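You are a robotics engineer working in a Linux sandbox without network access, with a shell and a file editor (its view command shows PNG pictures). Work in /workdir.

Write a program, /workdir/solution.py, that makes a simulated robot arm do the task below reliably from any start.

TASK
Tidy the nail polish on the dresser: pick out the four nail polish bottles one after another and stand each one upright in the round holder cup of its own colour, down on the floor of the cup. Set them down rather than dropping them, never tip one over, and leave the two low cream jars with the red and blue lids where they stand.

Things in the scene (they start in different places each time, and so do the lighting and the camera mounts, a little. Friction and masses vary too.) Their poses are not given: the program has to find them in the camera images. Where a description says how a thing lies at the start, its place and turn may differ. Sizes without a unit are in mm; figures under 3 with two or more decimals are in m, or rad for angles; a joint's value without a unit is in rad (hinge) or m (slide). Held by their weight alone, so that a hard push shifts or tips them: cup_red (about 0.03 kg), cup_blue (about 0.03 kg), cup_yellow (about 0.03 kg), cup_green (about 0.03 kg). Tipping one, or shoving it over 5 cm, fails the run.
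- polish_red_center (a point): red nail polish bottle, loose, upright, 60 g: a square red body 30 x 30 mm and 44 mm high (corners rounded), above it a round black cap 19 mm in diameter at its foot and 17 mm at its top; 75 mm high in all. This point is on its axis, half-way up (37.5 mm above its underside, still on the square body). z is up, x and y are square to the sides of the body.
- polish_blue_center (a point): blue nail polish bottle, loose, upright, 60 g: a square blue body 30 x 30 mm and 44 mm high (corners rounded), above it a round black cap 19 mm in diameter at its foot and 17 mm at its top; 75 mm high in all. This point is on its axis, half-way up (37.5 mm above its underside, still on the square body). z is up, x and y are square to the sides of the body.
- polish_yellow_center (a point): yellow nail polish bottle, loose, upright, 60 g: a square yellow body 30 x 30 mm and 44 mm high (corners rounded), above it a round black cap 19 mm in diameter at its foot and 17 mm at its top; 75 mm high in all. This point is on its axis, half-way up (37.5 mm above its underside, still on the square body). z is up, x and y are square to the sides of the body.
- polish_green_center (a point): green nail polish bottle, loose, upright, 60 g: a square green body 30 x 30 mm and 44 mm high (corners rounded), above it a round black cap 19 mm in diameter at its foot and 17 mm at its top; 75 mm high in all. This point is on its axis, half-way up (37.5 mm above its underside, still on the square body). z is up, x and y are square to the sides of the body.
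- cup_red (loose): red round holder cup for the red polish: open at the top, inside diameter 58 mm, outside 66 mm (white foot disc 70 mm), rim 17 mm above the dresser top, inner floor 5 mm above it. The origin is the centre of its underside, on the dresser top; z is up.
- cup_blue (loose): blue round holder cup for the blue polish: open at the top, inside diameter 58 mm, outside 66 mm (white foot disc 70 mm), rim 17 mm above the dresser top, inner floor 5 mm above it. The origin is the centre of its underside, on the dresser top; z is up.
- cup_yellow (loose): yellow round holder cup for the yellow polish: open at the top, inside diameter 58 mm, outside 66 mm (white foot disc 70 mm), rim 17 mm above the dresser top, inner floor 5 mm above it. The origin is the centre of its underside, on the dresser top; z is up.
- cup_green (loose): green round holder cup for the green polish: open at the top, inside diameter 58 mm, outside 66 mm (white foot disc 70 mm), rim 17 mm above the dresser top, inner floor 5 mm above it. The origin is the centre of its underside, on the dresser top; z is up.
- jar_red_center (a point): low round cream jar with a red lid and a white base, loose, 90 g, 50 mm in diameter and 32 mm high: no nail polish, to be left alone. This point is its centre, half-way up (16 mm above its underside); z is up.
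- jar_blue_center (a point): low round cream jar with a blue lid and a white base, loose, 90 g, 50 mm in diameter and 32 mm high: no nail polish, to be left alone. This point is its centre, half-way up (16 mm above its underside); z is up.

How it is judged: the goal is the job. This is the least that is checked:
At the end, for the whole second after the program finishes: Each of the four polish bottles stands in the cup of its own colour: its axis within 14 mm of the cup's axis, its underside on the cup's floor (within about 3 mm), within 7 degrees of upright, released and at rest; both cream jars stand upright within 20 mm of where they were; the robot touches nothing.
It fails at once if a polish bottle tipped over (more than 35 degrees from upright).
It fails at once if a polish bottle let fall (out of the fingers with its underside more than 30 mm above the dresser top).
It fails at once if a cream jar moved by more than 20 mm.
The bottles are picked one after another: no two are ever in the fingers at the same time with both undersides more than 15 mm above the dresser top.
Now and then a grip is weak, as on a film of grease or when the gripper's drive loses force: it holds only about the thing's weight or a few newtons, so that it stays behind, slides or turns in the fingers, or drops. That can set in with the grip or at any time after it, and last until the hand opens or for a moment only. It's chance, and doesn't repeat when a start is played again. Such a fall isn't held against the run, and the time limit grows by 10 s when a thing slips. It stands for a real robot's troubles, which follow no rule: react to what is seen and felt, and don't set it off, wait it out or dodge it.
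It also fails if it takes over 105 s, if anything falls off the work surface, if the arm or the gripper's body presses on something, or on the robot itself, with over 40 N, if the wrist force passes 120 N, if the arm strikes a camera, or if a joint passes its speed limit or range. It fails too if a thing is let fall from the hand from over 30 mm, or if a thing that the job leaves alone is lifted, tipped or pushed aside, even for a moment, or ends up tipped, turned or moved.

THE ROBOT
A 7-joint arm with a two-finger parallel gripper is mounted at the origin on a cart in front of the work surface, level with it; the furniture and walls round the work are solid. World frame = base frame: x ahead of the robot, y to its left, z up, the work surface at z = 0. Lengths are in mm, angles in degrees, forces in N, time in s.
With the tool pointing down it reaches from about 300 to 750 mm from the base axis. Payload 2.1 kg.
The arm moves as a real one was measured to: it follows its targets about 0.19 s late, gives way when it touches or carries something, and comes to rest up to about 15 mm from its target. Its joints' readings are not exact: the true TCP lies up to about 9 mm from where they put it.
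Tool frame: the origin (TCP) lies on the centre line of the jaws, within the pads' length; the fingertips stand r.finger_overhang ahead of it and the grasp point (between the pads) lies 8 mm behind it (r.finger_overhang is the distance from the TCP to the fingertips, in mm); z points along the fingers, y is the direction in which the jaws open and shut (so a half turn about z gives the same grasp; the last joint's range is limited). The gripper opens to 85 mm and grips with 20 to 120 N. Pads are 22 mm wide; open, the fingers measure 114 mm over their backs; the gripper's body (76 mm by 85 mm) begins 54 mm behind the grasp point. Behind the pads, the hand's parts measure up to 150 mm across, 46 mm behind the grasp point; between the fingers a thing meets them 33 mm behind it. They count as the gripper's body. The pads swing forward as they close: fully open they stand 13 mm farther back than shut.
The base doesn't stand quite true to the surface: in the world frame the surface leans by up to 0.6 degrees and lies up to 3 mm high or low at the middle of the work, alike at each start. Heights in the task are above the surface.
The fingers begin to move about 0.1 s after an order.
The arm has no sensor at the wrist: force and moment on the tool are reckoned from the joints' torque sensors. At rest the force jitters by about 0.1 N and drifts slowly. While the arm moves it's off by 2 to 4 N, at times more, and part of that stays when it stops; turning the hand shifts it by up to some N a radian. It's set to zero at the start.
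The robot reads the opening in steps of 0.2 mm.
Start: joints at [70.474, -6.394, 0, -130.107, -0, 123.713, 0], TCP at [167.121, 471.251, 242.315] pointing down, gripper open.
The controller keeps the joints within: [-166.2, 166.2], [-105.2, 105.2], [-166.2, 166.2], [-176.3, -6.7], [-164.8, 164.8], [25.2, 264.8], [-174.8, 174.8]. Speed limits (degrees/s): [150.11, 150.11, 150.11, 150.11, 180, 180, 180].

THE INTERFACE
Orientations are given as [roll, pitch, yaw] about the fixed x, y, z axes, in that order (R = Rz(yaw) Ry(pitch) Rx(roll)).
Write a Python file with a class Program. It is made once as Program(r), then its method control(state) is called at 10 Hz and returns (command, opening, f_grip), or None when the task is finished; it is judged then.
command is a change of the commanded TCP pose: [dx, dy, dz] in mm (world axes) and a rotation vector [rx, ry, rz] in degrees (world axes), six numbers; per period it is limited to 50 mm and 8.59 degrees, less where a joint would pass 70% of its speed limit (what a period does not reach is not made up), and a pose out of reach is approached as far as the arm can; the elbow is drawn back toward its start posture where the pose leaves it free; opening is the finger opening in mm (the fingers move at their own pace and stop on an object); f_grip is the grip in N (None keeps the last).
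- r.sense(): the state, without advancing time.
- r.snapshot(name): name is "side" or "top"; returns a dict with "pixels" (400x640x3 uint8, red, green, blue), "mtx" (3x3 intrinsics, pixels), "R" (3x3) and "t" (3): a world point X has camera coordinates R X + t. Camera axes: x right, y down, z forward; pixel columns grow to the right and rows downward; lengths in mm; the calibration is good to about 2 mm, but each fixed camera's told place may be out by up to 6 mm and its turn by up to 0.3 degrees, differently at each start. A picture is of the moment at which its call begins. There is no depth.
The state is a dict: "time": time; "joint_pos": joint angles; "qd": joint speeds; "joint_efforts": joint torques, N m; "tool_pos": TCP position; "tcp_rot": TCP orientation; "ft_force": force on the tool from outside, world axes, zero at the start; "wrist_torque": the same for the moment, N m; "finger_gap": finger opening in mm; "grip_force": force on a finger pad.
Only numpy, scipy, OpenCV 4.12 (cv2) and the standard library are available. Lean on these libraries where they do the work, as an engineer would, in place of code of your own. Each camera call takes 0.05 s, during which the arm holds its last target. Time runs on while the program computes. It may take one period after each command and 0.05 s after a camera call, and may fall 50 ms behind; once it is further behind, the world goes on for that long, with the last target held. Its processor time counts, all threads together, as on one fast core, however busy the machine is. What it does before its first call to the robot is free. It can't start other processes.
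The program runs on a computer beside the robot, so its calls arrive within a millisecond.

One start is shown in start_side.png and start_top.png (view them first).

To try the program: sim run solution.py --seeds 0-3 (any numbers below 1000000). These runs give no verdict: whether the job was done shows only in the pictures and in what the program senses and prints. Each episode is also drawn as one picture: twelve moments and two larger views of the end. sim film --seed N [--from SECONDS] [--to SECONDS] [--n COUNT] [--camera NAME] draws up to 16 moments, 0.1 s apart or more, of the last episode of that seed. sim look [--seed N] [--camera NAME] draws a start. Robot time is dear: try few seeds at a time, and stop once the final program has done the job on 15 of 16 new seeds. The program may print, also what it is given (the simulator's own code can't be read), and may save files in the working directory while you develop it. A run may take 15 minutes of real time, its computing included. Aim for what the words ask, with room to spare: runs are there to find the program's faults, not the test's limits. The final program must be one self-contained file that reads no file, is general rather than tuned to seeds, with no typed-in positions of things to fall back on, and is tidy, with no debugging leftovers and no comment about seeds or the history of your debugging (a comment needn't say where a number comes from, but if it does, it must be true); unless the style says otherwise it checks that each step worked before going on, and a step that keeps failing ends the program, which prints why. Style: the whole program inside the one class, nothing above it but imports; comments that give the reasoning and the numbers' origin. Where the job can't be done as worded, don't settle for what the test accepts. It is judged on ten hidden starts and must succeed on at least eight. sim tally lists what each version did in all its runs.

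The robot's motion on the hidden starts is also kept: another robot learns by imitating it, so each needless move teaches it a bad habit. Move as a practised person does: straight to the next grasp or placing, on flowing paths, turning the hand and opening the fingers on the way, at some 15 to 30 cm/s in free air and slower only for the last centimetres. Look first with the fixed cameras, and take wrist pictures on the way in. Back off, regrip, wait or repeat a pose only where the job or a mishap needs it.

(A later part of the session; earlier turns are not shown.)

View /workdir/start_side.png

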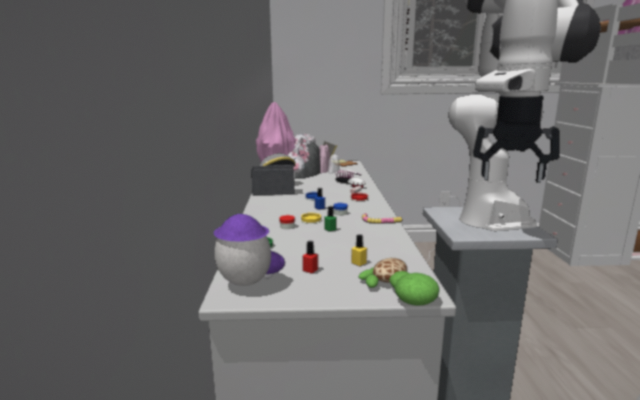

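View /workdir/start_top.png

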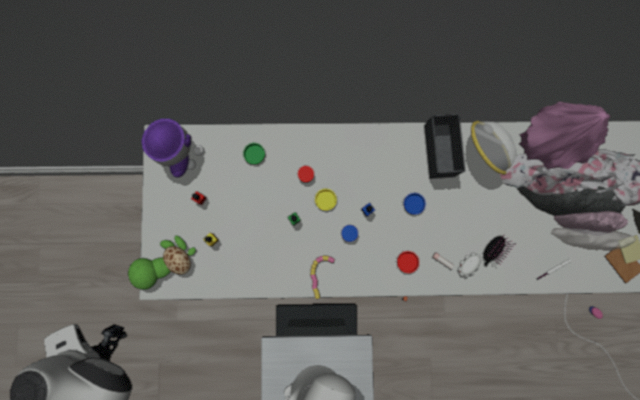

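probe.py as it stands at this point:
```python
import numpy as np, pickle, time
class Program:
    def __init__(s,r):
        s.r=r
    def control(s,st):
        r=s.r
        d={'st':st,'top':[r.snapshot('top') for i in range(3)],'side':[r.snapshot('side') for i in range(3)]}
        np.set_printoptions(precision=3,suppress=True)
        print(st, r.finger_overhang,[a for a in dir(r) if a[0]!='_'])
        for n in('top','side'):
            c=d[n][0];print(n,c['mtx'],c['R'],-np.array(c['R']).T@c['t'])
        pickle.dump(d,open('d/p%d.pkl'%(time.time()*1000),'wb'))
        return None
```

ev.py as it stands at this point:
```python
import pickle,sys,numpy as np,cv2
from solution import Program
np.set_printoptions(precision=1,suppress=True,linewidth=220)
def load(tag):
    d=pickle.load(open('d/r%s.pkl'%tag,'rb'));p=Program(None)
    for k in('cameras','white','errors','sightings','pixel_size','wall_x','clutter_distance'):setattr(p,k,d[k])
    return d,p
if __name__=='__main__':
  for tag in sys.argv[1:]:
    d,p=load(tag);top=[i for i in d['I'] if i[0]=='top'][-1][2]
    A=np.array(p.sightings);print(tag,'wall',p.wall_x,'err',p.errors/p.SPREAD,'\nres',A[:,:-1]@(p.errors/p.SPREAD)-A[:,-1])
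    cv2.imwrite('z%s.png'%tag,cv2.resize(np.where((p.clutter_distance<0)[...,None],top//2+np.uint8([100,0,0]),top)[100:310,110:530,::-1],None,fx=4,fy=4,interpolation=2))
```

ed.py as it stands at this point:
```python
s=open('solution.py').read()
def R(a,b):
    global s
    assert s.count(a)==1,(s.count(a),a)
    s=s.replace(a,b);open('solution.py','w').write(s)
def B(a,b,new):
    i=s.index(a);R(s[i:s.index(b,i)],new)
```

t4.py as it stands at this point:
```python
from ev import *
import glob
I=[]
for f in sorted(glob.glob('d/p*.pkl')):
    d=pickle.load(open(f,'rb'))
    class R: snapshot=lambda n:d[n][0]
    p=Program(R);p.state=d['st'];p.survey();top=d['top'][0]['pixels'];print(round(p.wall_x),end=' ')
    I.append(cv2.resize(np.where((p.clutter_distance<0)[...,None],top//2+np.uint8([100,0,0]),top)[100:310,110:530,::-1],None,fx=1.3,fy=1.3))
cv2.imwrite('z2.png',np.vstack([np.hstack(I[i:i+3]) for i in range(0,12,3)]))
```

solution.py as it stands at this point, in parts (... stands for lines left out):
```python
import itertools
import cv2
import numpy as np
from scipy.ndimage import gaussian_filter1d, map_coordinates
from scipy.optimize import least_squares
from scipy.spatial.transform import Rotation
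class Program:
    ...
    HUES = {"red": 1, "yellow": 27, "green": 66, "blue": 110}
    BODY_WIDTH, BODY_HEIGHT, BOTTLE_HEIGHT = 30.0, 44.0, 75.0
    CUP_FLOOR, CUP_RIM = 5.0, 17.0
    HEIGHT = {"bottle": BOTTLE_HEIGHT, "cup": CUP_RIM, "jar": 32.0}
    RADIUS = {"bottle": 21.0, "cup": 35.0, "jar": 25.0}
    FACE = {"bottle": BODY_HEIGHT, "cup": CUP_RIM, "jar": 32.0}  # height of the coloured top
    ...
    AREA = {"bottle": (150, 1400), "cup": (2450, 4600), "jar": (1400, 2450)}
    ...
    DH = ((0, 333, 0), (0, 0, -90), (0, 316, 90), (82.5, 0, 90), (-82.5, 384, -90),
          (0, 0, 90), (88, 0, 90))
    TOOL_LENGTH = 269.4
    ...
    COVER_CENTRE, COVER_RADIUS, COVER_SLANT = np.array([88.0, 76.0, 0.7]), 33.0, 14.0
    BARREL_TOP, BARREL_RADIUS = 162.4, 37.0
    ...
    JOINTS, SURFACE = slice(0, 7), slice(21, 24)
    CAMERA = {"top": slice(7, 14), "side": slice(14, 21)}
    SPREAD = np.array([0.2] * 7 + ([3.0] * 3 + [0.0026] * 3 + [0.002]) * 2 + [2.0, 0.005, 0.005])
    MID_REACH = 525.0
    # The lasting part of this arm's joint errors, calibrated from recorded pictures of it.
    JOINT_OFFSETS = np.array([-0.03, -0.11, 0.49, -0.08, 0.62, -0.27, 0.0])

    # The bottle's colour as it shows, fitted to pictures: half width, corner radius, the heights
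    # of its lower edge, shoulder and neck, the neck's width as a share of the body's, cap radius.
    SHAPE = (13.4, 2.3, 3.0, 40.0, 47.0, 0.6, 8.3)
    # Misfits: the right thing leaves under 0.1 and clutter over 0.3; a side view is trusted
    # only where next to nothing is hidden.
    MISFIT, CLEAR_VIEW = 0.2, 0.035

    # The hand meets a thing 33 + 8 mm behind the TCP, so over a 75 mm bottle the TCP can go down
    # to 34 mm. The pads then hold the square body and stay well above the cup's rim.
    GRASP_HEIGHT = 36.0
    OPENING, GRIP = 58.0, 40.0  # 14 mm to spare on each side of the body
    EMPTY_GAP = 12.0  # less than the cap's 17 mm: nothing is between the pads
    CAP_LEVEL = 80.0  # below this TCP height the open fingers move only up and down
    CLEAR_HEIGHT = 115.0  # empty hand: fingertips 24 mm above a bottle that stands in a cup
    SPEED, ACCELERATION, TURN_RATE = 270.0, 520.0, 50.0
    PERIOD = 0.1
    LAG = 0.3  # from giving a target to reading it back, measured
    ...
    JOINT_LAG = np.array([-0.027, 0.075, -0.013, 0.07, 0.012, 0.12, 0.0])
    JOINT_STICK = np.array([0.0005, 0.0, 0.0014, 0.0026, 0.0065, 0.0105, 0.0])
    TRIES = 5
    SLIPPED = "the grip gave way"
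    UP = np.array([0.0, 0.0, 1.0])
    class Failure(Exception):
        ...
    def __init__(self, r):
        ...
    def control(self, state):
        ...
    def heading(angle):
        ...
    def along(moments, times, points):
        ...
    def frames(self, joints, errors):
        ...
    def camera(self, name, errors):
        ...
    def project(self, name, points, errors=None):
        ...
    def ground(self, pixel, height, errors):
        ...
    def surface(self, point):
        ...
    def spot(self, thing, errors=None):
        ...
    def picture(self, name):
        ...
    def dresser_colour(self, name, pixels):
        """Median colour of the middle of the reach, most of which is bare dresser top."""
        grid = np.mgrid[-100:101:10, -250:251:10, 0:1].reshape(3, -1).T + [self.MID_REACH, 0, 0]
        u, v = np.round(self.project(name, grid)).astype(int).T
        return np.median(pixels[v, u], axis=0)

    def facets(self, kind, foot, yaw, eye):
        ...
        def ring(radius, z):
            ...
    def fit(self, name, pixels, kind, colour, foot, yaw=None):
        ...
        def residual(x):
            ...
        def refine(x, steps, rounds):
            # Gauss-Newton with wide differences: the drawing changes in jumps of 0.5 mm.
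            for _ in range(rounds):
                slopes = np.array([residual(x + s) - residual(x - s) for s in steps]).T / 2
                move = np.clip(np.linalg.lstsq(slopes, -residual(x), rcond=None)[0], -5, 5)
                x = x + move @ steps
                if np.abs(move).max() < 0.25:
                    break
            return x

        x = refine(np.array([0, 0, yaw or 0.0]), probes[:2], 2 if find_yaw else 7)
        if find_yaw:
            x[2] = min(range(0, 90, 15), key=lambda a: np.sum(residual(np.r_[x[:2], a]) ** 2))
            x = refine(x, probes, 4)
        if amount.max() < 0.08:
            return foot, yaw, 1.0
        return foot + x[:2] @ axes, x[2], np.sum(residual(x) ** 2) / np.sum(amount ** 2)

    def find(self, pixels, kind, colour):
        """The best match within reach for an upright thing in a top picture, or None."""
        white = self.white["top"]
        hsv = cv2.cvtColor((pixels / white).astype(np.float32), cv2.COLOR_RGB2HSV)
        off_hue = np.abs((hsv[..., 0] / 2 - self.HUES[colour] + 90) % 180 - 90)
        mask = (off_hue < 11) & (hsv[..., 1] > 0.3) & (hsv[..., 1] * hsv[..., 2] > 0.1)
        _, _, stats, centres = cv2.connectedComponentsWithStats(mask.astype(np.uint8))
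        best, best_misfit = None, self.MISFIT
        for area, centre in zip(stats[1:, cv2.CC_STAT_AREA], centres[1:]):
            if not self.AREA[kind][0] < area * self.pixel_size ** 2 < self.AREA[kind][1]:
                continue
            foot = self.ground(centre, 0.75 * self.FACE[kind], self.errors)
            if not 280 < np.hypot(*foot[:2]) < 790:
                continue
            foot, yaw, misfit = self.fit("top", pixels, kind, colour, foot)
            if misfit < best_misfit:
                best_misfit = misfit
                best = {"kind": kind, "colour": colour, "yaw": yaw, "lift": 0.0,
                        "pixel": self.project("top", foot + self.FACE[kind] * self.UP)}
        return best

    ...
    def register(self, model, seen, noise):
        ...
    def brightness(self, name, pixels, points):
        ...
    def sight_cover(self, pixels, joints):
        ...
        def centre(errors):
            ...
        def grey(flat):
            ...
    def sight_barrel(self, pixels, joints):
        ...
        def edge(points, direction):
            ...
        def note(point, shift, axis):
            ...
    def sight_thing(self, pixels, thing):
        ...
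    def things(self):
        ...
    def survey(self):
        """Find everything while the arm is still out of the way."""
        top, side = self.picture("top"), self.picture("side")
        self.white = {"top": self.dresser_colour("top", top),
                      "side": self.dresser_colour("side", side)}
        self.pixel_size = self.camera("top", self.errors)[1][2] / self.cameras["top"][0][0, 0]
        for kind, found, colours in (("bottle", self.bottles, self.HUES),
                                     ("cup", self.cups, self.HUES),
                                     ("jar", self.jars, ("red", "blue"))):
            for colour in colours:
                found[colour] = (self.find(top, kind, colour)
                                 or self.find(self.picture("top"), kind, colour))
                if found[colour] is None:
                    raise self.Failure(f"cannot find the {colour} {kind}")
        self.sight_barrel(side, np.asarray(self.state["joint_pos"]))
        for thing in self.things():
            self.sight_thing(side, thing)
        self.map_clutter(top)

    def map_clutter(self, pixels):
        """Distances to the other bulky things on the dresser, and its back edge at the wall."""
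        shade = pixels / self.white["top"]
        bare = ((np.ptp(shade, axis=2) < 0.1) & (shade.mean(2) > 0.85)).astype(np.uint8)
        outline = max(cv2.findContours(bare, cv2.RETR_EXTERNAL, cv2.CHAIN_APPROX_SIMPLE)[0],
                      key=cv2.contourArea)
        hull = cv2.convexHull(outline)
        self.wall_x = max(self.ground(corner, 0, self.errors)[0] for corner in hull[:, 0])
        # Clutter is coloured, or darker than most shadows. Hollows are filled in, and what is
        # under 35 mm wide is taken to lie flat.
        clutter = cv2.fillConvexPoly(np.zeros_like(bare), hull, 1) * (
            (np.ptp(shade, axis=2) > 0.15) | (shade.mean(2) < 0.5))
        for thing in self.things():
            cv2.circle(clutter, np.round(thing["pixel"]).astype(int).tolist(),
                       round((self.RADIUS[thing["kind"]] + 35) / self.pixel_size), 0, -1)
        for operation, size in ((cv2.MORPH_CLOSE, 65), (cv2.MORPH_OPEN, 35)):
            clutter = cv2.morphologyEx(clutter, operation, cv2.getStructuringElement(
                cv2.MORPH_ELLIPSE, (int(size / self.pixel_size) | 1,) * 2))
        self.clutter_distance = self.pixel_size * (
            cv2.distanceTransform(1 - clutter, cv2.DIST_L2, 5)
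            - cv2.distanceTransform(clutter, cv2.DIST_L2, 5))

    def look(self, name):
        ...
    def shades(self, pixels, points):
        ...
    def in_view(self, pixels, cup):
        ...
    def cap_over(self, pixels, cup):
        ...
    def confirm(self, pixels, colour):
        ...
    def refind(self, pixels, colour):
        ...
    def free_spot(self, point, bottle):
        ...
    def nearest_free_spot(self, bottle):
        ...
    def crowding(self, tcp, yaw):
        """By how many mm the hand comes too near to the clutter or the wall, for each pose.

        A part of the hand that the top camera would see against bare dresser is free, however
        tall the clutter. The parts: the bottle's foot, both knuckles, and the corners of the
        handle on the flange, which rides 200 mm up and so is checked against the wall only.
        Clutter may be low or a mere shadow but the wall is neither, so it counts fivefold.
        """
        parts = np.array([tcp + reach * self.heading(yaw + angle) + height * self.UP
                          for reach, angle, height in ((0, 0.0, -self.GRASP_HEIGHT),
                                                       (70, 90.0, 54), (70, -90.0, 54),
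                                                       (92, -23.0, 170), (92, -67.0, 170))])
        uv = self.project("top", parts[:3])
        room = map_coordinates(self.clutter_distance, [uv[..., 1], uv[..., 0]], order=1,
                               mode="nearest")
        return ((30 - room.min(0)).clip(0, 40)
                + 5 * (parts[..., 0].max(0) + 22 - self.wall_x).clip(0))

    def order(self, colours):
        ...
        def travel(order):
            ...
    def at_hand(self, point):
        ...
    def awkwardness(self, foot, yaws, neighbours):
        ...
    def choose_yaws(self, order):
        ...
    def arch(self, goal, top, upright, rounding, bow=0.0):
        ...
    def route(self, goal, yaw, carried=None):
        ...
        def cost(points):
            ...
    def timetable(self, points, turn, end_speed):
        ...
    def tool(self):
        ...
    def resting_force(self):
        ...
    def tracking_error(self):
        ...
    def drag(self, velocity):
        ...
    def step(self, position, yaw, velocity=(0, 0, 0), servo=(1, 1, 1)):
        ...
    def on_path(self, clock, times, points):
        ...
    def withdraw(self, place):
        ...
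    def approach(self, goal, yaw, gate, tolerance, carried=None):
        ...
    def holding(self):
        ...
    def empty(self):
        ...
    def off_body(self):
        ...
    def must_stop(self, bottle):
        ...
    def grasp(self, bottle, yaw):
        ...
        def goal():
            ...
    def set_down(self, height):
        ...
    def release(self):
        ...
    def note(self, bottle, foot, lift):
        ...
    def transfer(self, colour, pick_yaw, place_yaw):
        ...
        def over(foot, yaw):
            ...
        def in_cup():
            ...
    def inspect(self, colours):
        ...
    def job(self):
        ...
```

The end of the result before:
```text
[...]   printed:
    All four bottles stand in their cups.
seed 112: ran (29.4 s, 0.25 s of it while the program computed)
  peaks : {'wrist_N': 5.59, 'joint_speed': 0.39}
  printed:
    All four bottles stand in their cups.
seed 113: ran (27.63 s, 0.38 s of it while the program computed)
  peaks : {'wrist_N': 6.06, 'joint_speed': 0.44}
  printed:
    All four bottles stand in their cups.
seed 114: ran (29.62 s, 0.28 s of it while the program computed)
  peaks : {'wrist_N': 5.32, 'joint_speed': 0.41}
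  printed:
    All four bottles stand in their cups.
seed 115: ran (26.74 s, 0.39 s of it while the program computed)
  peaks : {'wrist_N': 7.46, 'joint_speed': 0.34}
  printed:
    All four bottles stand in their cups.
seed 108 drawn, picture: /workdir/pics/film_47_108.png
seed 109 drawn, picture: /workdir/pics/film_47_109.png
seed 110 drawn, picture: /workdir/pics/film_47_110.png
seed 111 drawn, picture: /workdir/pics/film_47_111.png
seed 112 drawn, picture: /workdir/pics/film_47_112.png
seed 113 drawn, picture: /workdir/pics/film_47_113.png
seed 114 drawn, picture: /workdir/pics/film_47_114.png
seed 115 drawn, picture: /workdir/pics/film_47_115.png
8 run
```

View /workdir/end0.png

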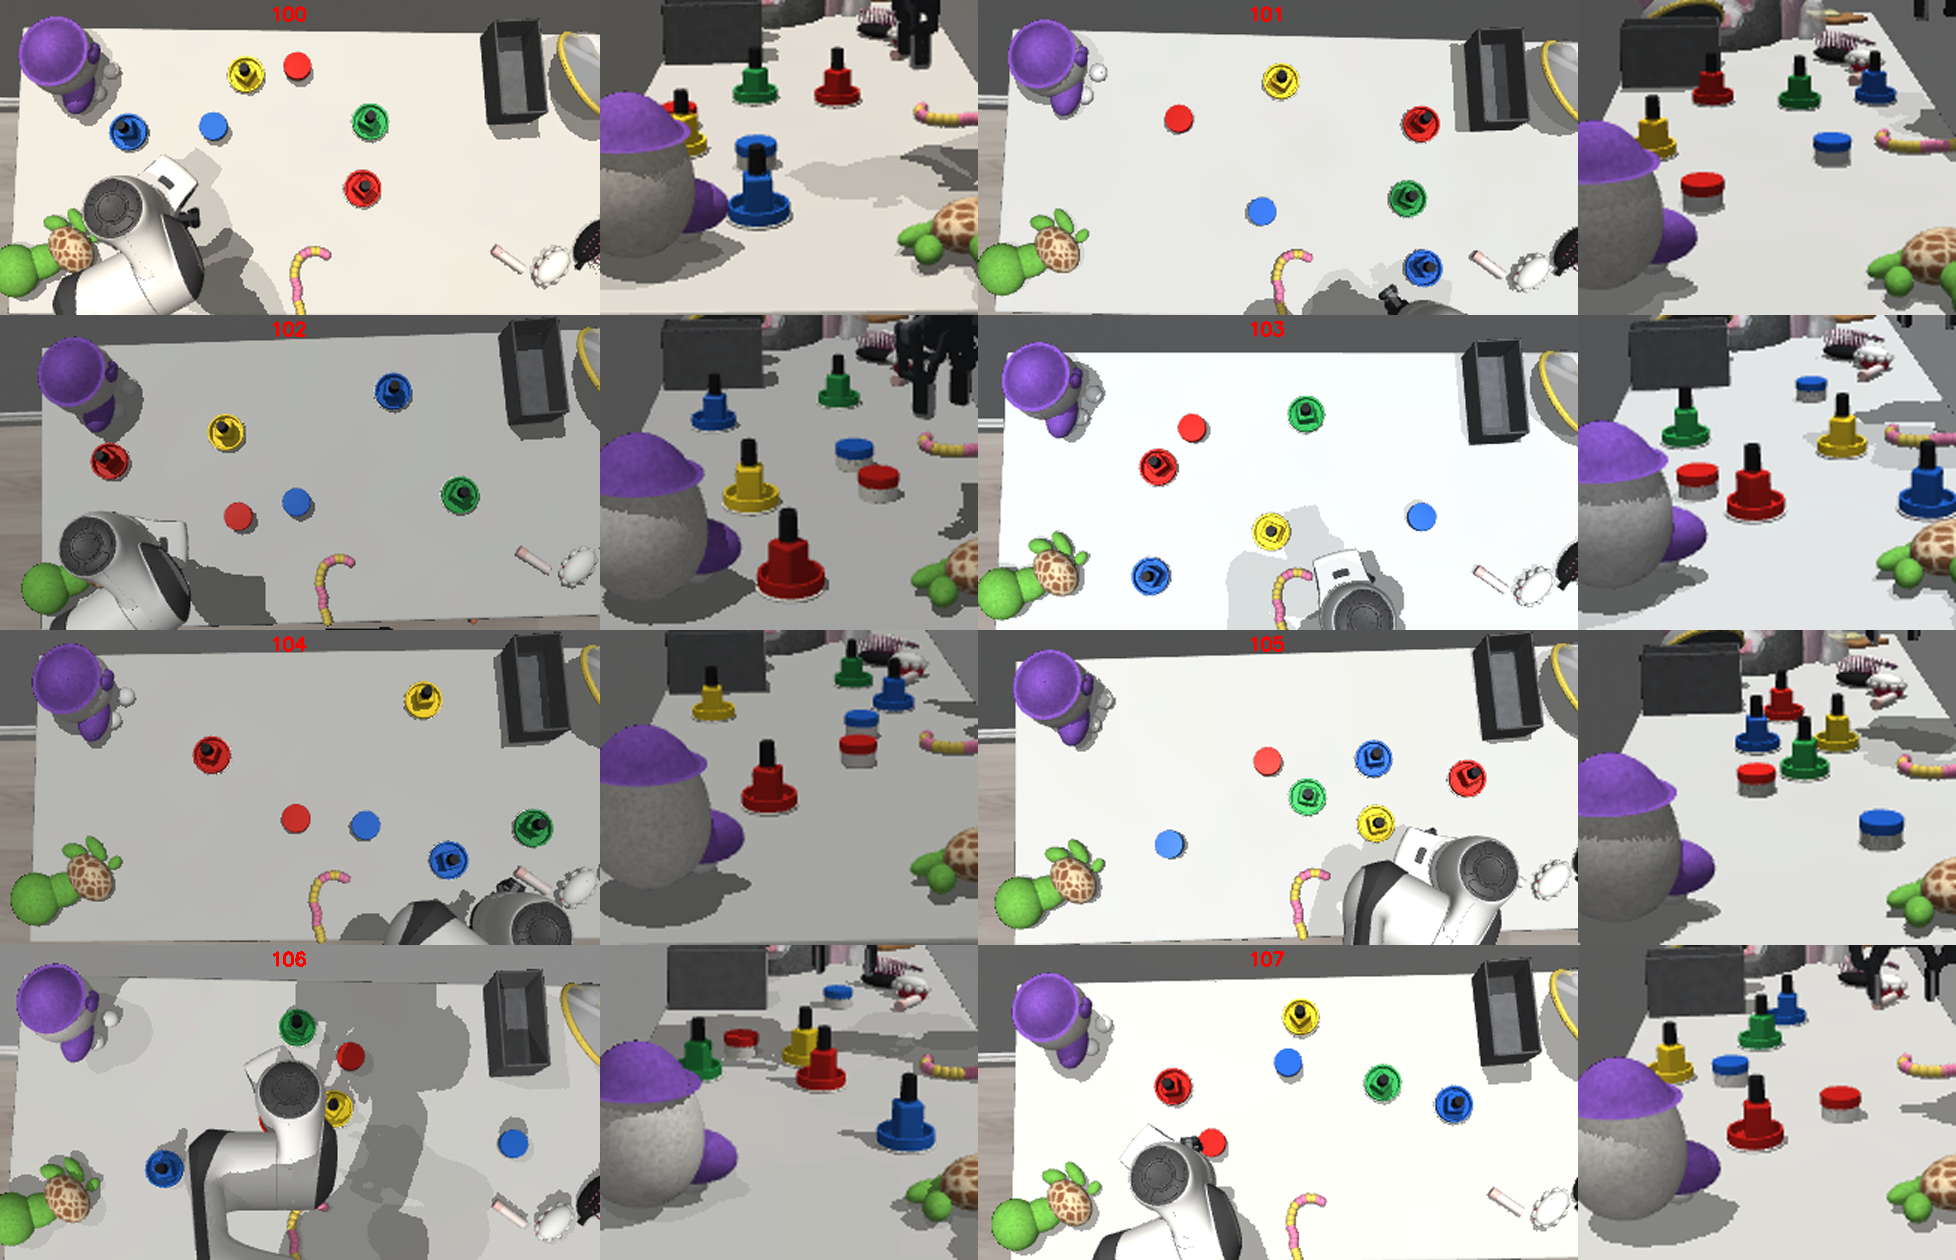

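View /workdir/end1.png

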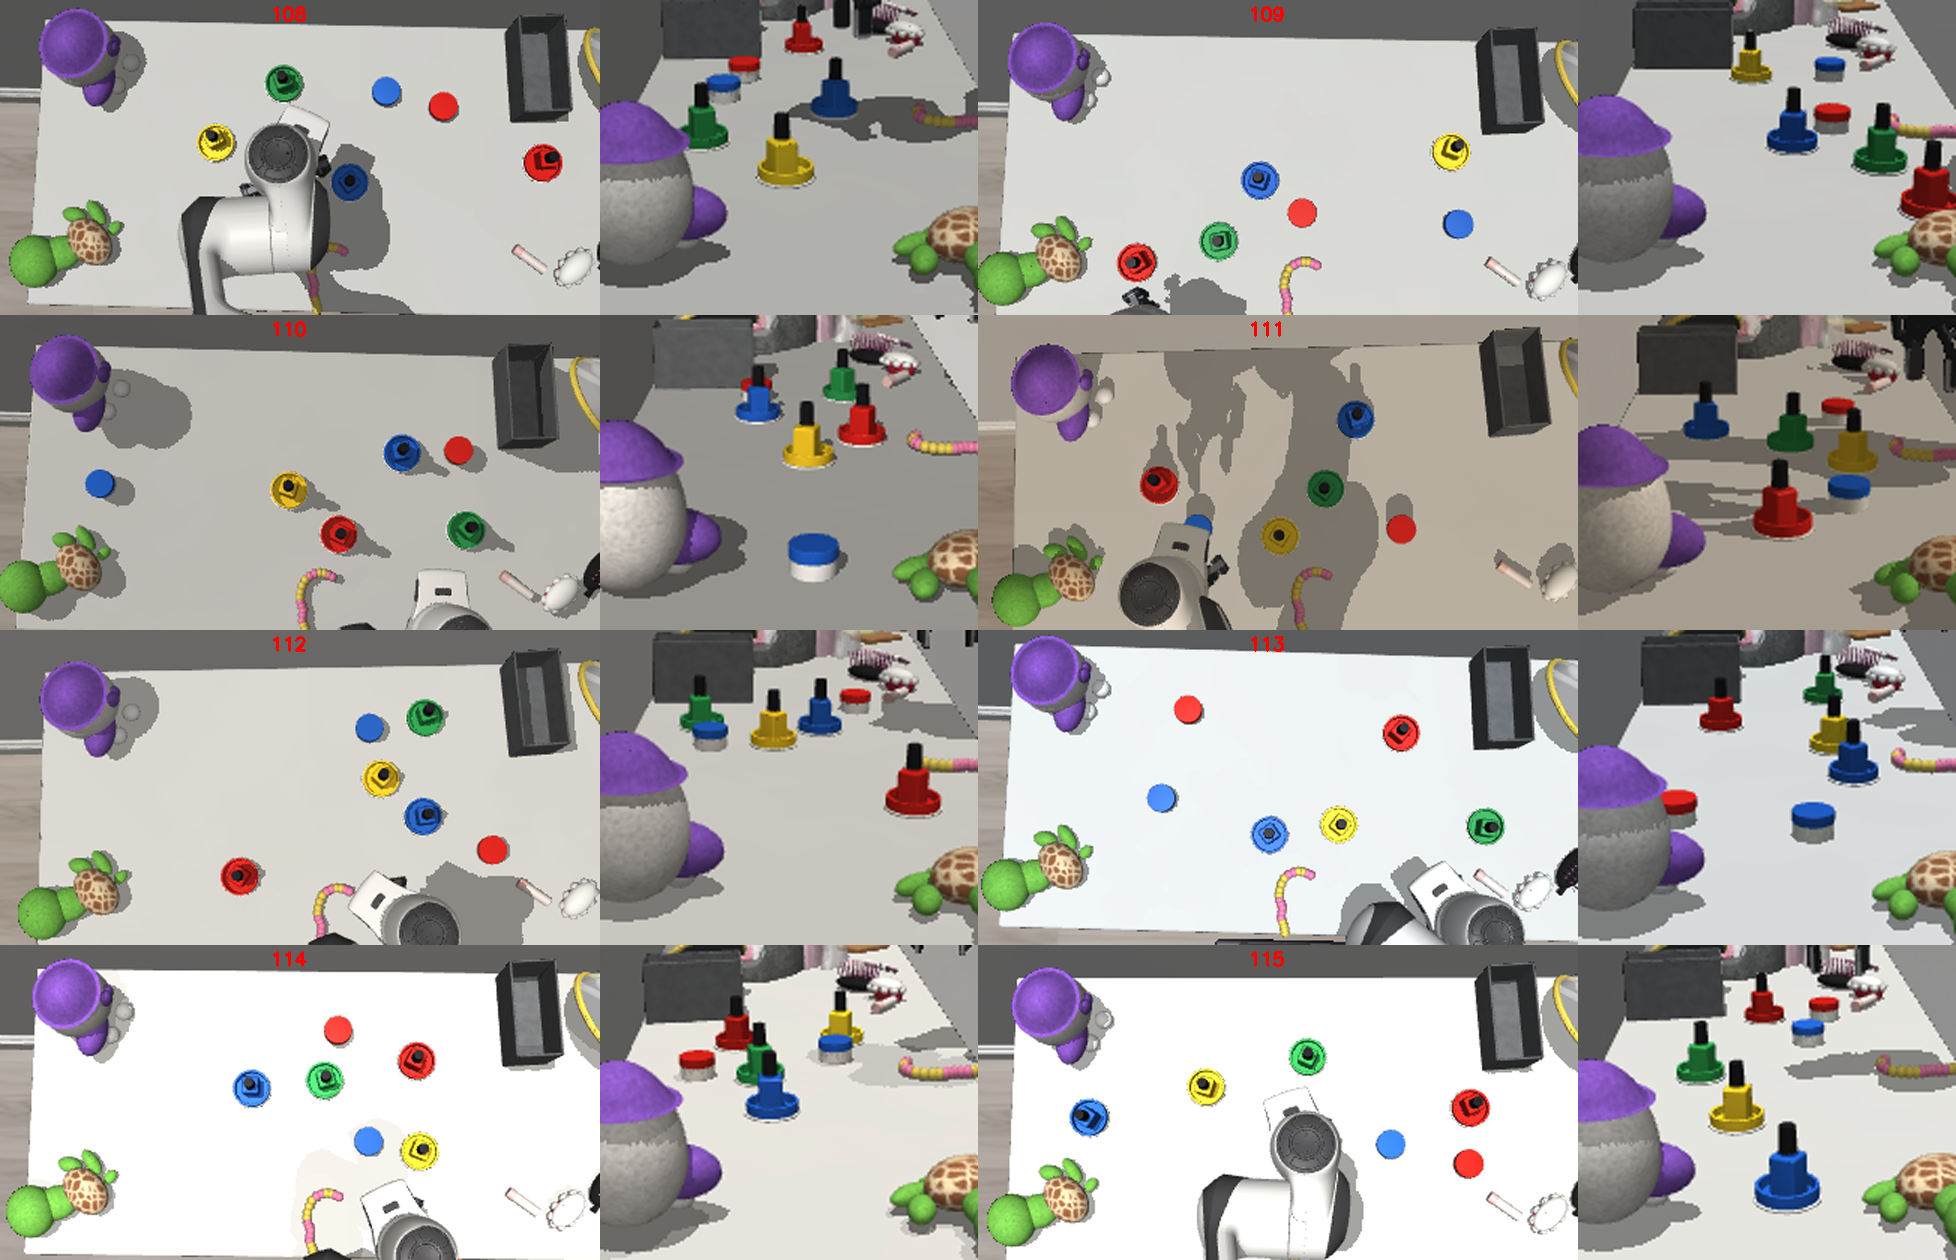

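```bash
cd /workdir; sim run probe.py --seeds 106 | head -1; sim run probe.py --seeds 111 | head -1; python3 t4.py; python3 - <<'E'
from ev import *
import glob
np.set_printoptions(precision=2)
for f in sorted(glob.glob('d/p*.pkl'))[-2:]:
    d=pickle.load(open(f,'rb'))
    class R: snapshot=lambda n:d[n][0]
    p=Program(R);p.state=d['st'];p.survey()
    g=np.moveaxis(np.mgrid[740:830:5,-250:251:5,0:1][...,0],0,-1)
    print('\n',p.wall_x,np.median(p.brightness('top',d['top'][0]['pixels'],g),1)/p.white['top'].mean())
E
sim tally
```

```text
seed 106: ran (1.6 s)
seed 111: ran (1.6 s)
777 778 779 783 774 777 781 780 776 781 778 779 1197 1180 
 1196.918098267197 [1.53 1.53 1.53 1.53 1.53 1.53 1.53 1.34 1.08 1.04 1.04 1.05 1.04 1.04 1.04 1.04 1.04 1.04]

 1179.5704345170236 [1.02 1.02 1.02 1.02 1.01 1.   0.98 0.82 0.88 0.9  0.9  0.9  0.9  0.9  0.9  0.9  0.9  0.9 ]
version 1, probe.py: 14 runs, on seeds 0-11,106,111; peak wrist force 0 N, highest fall 0 mm, largest shift of a thing to be left alone 0 mm
version 2, probe2.py: 2 runs, on seeds 0-1; peak wrist force 1 N, highest fall 0 mm, largest shift of a thing to be left alone 0 mm
version 3, dev.py: 2 runs, on seeds 0-1; peak wrist force 32 N, highest fall 0 mm, largest shift of a thing to be left alone 0 mm
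version 4, dev.py: 6 runs, on seeds 0-5; peak wrist force 10 N, highest fall 0 mm, largest shift of a thing to be left alone 0 mm
version 5, dev.py: 6 runs, on seeds 6-11; peak wrist force 7 N, highest fall 0 mm, largest shift of a thing to be left alone 0 mm
version 6, inj.py: 2 runs, on seeds 12-13; peak wrist force 18 N, highest fall 2 mm, largest shift of a thing to be left alone 0 mm
version 7, inj.py: 1 runs, on seeds 13; peak wrist force 12 N, highest fall 3 mm, largest shift of a thing to be left alone 0 mm
version 8, solution.py as it stands: 16 runs, on seeds 100-115; peak wrist force 9 N, highest fall 0 mm, largest shift of a thing to be left alone 0 mm
```

```bash
cd /workdir; python3 - <<'E'
from ed import *
R('"""Median colour of the middle of the reach, most of which is bare dresser top."""','"""Colour of the lit dresser top: the upper quartile, as things and shadows are darker."""')
R("np.median(pixels[v, u], axis=0)","np.percentile(pixels[v, u], 75, axis=0)")
R("        self.wall_x = max(self.ground(corner, 0, self.errors)[0] for corner in hull[:, 0])\n","")
R("        self.map_clutter(top)\n",'''        self.wall_x = self.back_edge(top)
        self.map_clutter(top)

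    def back_edge(self, pixels):
        """Where the dresser meets the wall: the first long straight edge behind the things.

        The wall may be as bright as the dresser, so it is the seam that is looked for. The
        median along y leaves out shadows and clutter.
        """
        near = max(self.spot(thing)[0] for thing in self.things())
        grid = np.mgrid[0:400, -250:251:5, 0:1].T[0] + [near, 0, 0]
        slope = gaussian_filter1d(self.brightness("top", pixels, grid), 2, order=1)
        strength = np.abs(np.median(slope, axis=0))
        first = np.argmax(strength > 0.5 * strength.max())
        return near + first + strength[first:first + 8].argmax()
''')
R('''"""Distances to the other bulky things on the dresser, and its back edge at the wall."""''','''"""Map the distance to the other bulky things on the dresser."""''')
R("+ 22 - self.wall_x","+ 18 - self.wall_x")
E
awk 'length>100' solution.py; sed -i 's/for i in range(0,12,3)/for i in range(2,14,3)/' t4.py; python3 t4.py
```

View /workdir/z2.png

```text
778 778 781 784 775 778 782 782 777 782 778 781 776 773
```

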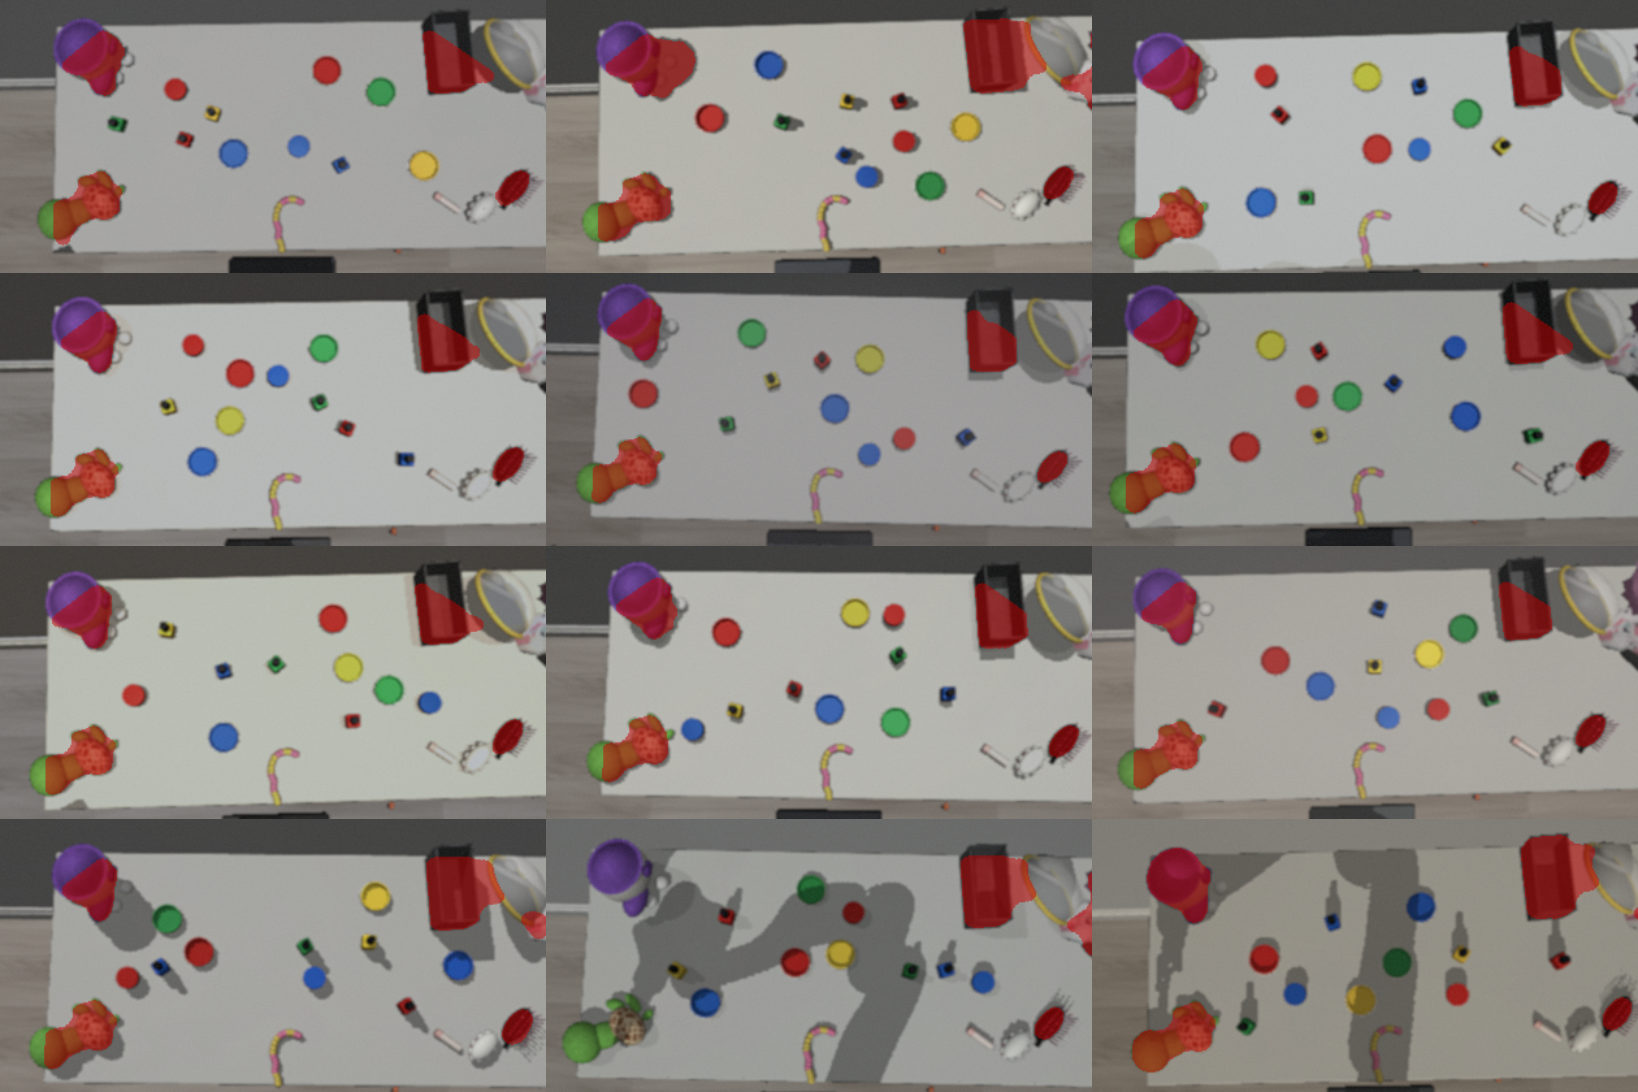

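```bash
cd /workdir; python3 - <<'E'
from ed import *
R("+ 18 - self.wall_x","+ 22 - self.wall_x")
B("        outline = max(cv2.findContours","        # Clutter is coloured",'''        # Shadows may cut the bare top into pieces: join the large ones ahead of the robot.
        pieces = cv2.findContours(bare, cv2.RETR_EXTERNAL, cv2.CHAIN_APPROX_NONE)[0]
        largest, *rest = sorted(pieces, key=cv2.contourArea, reverse=True)
        hull = cv2.convexHull(np.vstack([largest] + [
            piece for piece in rest if cv2.contourArea(piece) > 500
            and self.ground(piece[:, 0].mean(0), 0, self.errors)[0] > 300]))
''')
R("hsv[..., 2] > 0.1)","hsv[..., 2] > 0.07)");R("amount.max() < 0.08","amount.max() < 0.05")
E
python3 t4.py; python3 - <<'E'
import numpy as np,glob,pickle
O=[]
exec(open('solution.py').read().replace("            if misfit < best_misfit:","            O.append((kind,area*self.pixel_size**2,misfit))\n            if misfit < best_misfit:"))
for f in sorted(glob.glob('d/p*.pkl')):
    d=pickle.load(open(f,'rb'))
    class R: snapshot=lambda n:d[n][1]
    p=Program(R);p.state=d['st'];p.survey()
print()
for k in('bottle','cup','jar'):
    a=np.array([o[1:] for o in O if o[0]==k]);g=a[a[:,1]<.2];print(k,len(g),g.min(0).round(3),g.max(0).round(3),np.sort(a[a[:,1]>=.2,1])[:3])
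E
```

View /workdir/z2.png

```text
778 778 781 784 775 778 782 782 777 782 778 781 776 773 
bottle 56 [4.59705e+02 8.00000e-03] [9.70535e+02 7.30000e-02] [0.28174055 0.32727927 0.32795477]
cup 56 [2.953223e+03 2.000000e-03] [3.572149e+03 1.800000e-02] []
jar 28 [1.853342e+03 5.000000e-03] [2.090382e+03 1.300000e-02] []
```

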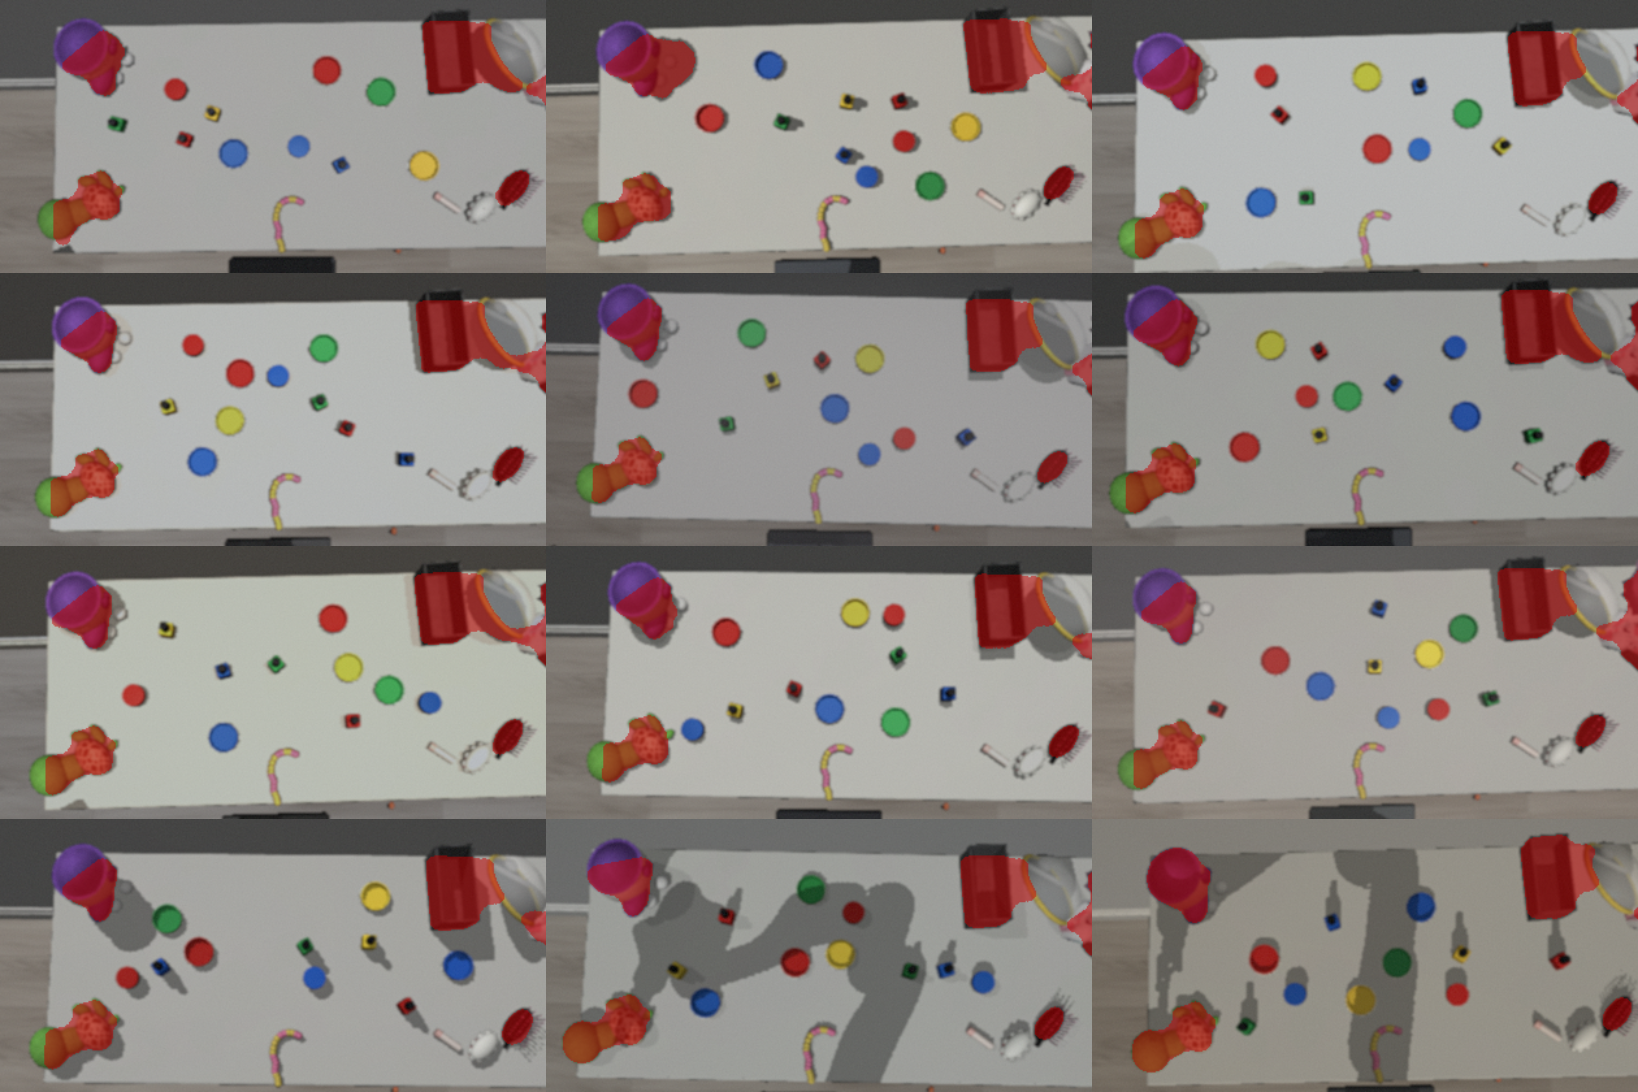

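```bash
cd /workdir; sed -i 's/clutter over 0.3;/clutter over 0.25;/' solution.py; awk 'length>100' solution.py; sim run solution.py --seeds 200-207 | sed 's/(forces.*limit)//' | grep -v 'drawn\|printed:'
```

```text
seed 200: ran (28.38 s, 0.23 s of it while the program computed)
  peaks : {'wrist_N': 7.9, 'joint_speed': 0.41}
    All four bottles stand in their cups.
seed 201: ran (27.26 s, 0.21 s of it while the program computed)
  peaks : {'wrist_N': 5.22, 'joint_speed': 0.33}
    All four bottles stand in their cups.
seed 202: ran (32.15 s, 0.3 s of it while the program computed)
  peaks : {'wrist_N': 5.78, 'joint_speed': 0.37}
    12.8 s, yellow bottle: the grip gave way
    All four bottles stand in their cups.
seed 203: ran (28.25 s, 0.2 s of it while the program computed)
  peaks : {'wrist_N': 8.33, 'joint_speed': 0.41}
    All four bottles stand in their cups.
seed 204: ran (27.31 s, 0.16 s of it while the program computed)
  peaks : {'wrist_N': 7.32, 'joint_speed': 0.46}
    All four bottles stand in their cups.
seed 205: ran (29.67 s, 0.12 s of it while the program computed)
  peaks : {'wrist_N': 6.24, 'joint_speed': 0.49}
    23.2 s, red bottle: the grip gave way
    All four bottles stand in their cups.
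seed 206: ran (28.49 s, 0.24 s of it while the program computed)
  peaks : {'wrist_N': 8.35, 'joint_speed': 0.4}
    All four bottles stand in their cups.
seed 207: ran (27.05 s, 0.3 s of it while the program computed)
  peaks : {'wrist_N': 6.95, 'joint_speed': 0.41}
    All four bottles stand in their cups.
8 run
```

```bash
cd /workdir; sim run solution.py --seeds 208-215 | sed 's/(forces.*limit)//' | grep -v 'drawn\|printed:'; sim tally | tail -2; python3 - <<'E'
import cv2,glob,numpy as np
I=[]
for s in range(200,216):
    im=cv2.imread(sorted(glob.glob('pics/film_*_%d.png'%s))[-1])
    I.append(cv2.putText(np.hstack([im[790:1000,90:490],cv2.resize(im[855:1005,800:990],(266,210),interpolation=2)]),str(s),(180,15),0,.5,(0,0,255),2))
I+=[I[0]*0]*2
cv2.imwrite('end0.png',np.vstack([np.hstack(I[i:i+3]) for i in range(0,18,3)]))
E
```

View /workdir/end0.png

```text
seed 208: ran (29.12 s, 0.17 s of it while the program computed)
  peaks : {'wrist_N': 5.76, 'joint_speed': 0.35}
    All four bottles stand in their cups.
seed 209: ran (30.97 s, 0.22 s of it while the program computed)
  peaks : {'wrist_N': 7.99, 'joint_speed': 0.43}
    4.7 s, blue bottle: the grip gave way
    All four bottles stand in their cups.
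seed 210: ran (31.12 s, 0.27 s of it while the program computed)
  peaks : {'wrist_N': 5.21, 'joint_speed': 0.61}
    All four bottles stand in their cups.
seed 211: ran (33.75 s, 0.2 s of it while the program computed)
  peaks : {'wrist_N': 6.8, 'joint_speed': 0.44}
    11.2 s, red bottle: the grip gave way
    19.5 s, blue bottle: the grip gave way
    All four bottles stand in their cups.
seed 212: ran (28.87 s, 0.23 s of it while the program computed)
  peaks : {'wrist_N': 6.41, 'joint_speed': 0.33}
    All four bottles stand in their cups.
seed 213: ran (30.28 s, 0.23 s of it while the program computed)
  peaks : {'wrist_N': 7.99, 'joint_speed': 0.42}
    5.4 s, blue bottle: the grip gave way
    All four bottles stand in their cups.
seed 214: ran (30.19 s, 0.34 s of it while the program computed)
  peaks : {'wrist_N': 8.39, 'joint_speed': 0.35}
    All four bottles stand in their cups.
seed 215: ran (31.02 s, 0.27 s of it while the program computed)
  peaks : {'wrist_N': 4.5, 'joint_speed': 0.49}
    17.5 s, red bottle: the grip gave way
    All four bottles stand in their cups.
8 run
version 8, solution.py: 16 runs, on seeds 100-115; peak wrist force 9 N, highest fall 0 mm, largest shift of a thing to be left alone 0 mm
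version 9, solution.py as it stands: 16 runs, on seeds 200-215; peak wrist force 8 N, highest fall 0 mm, largest shift of a thing to be left alone 0 mm
```

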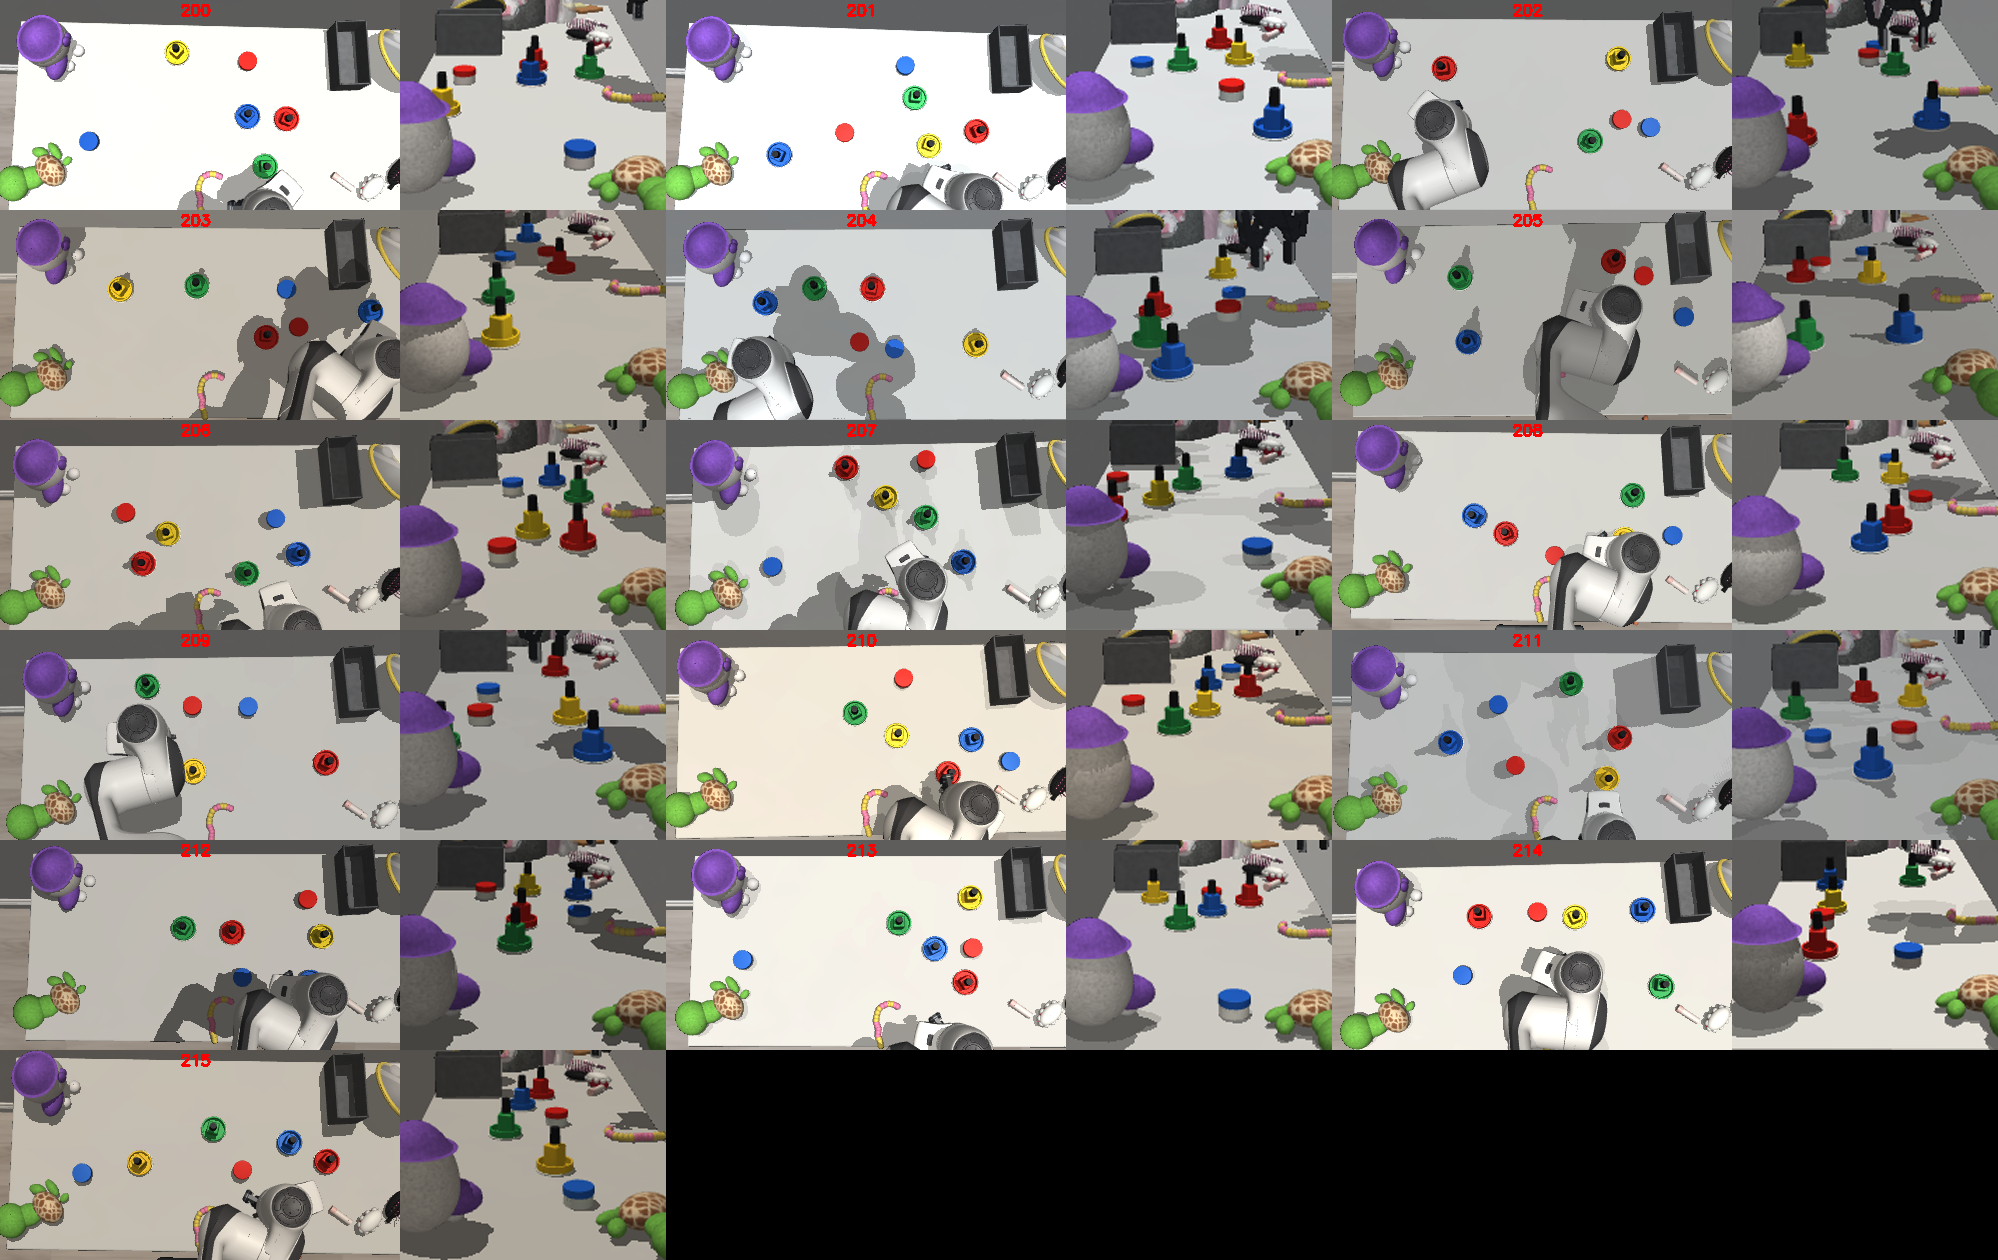

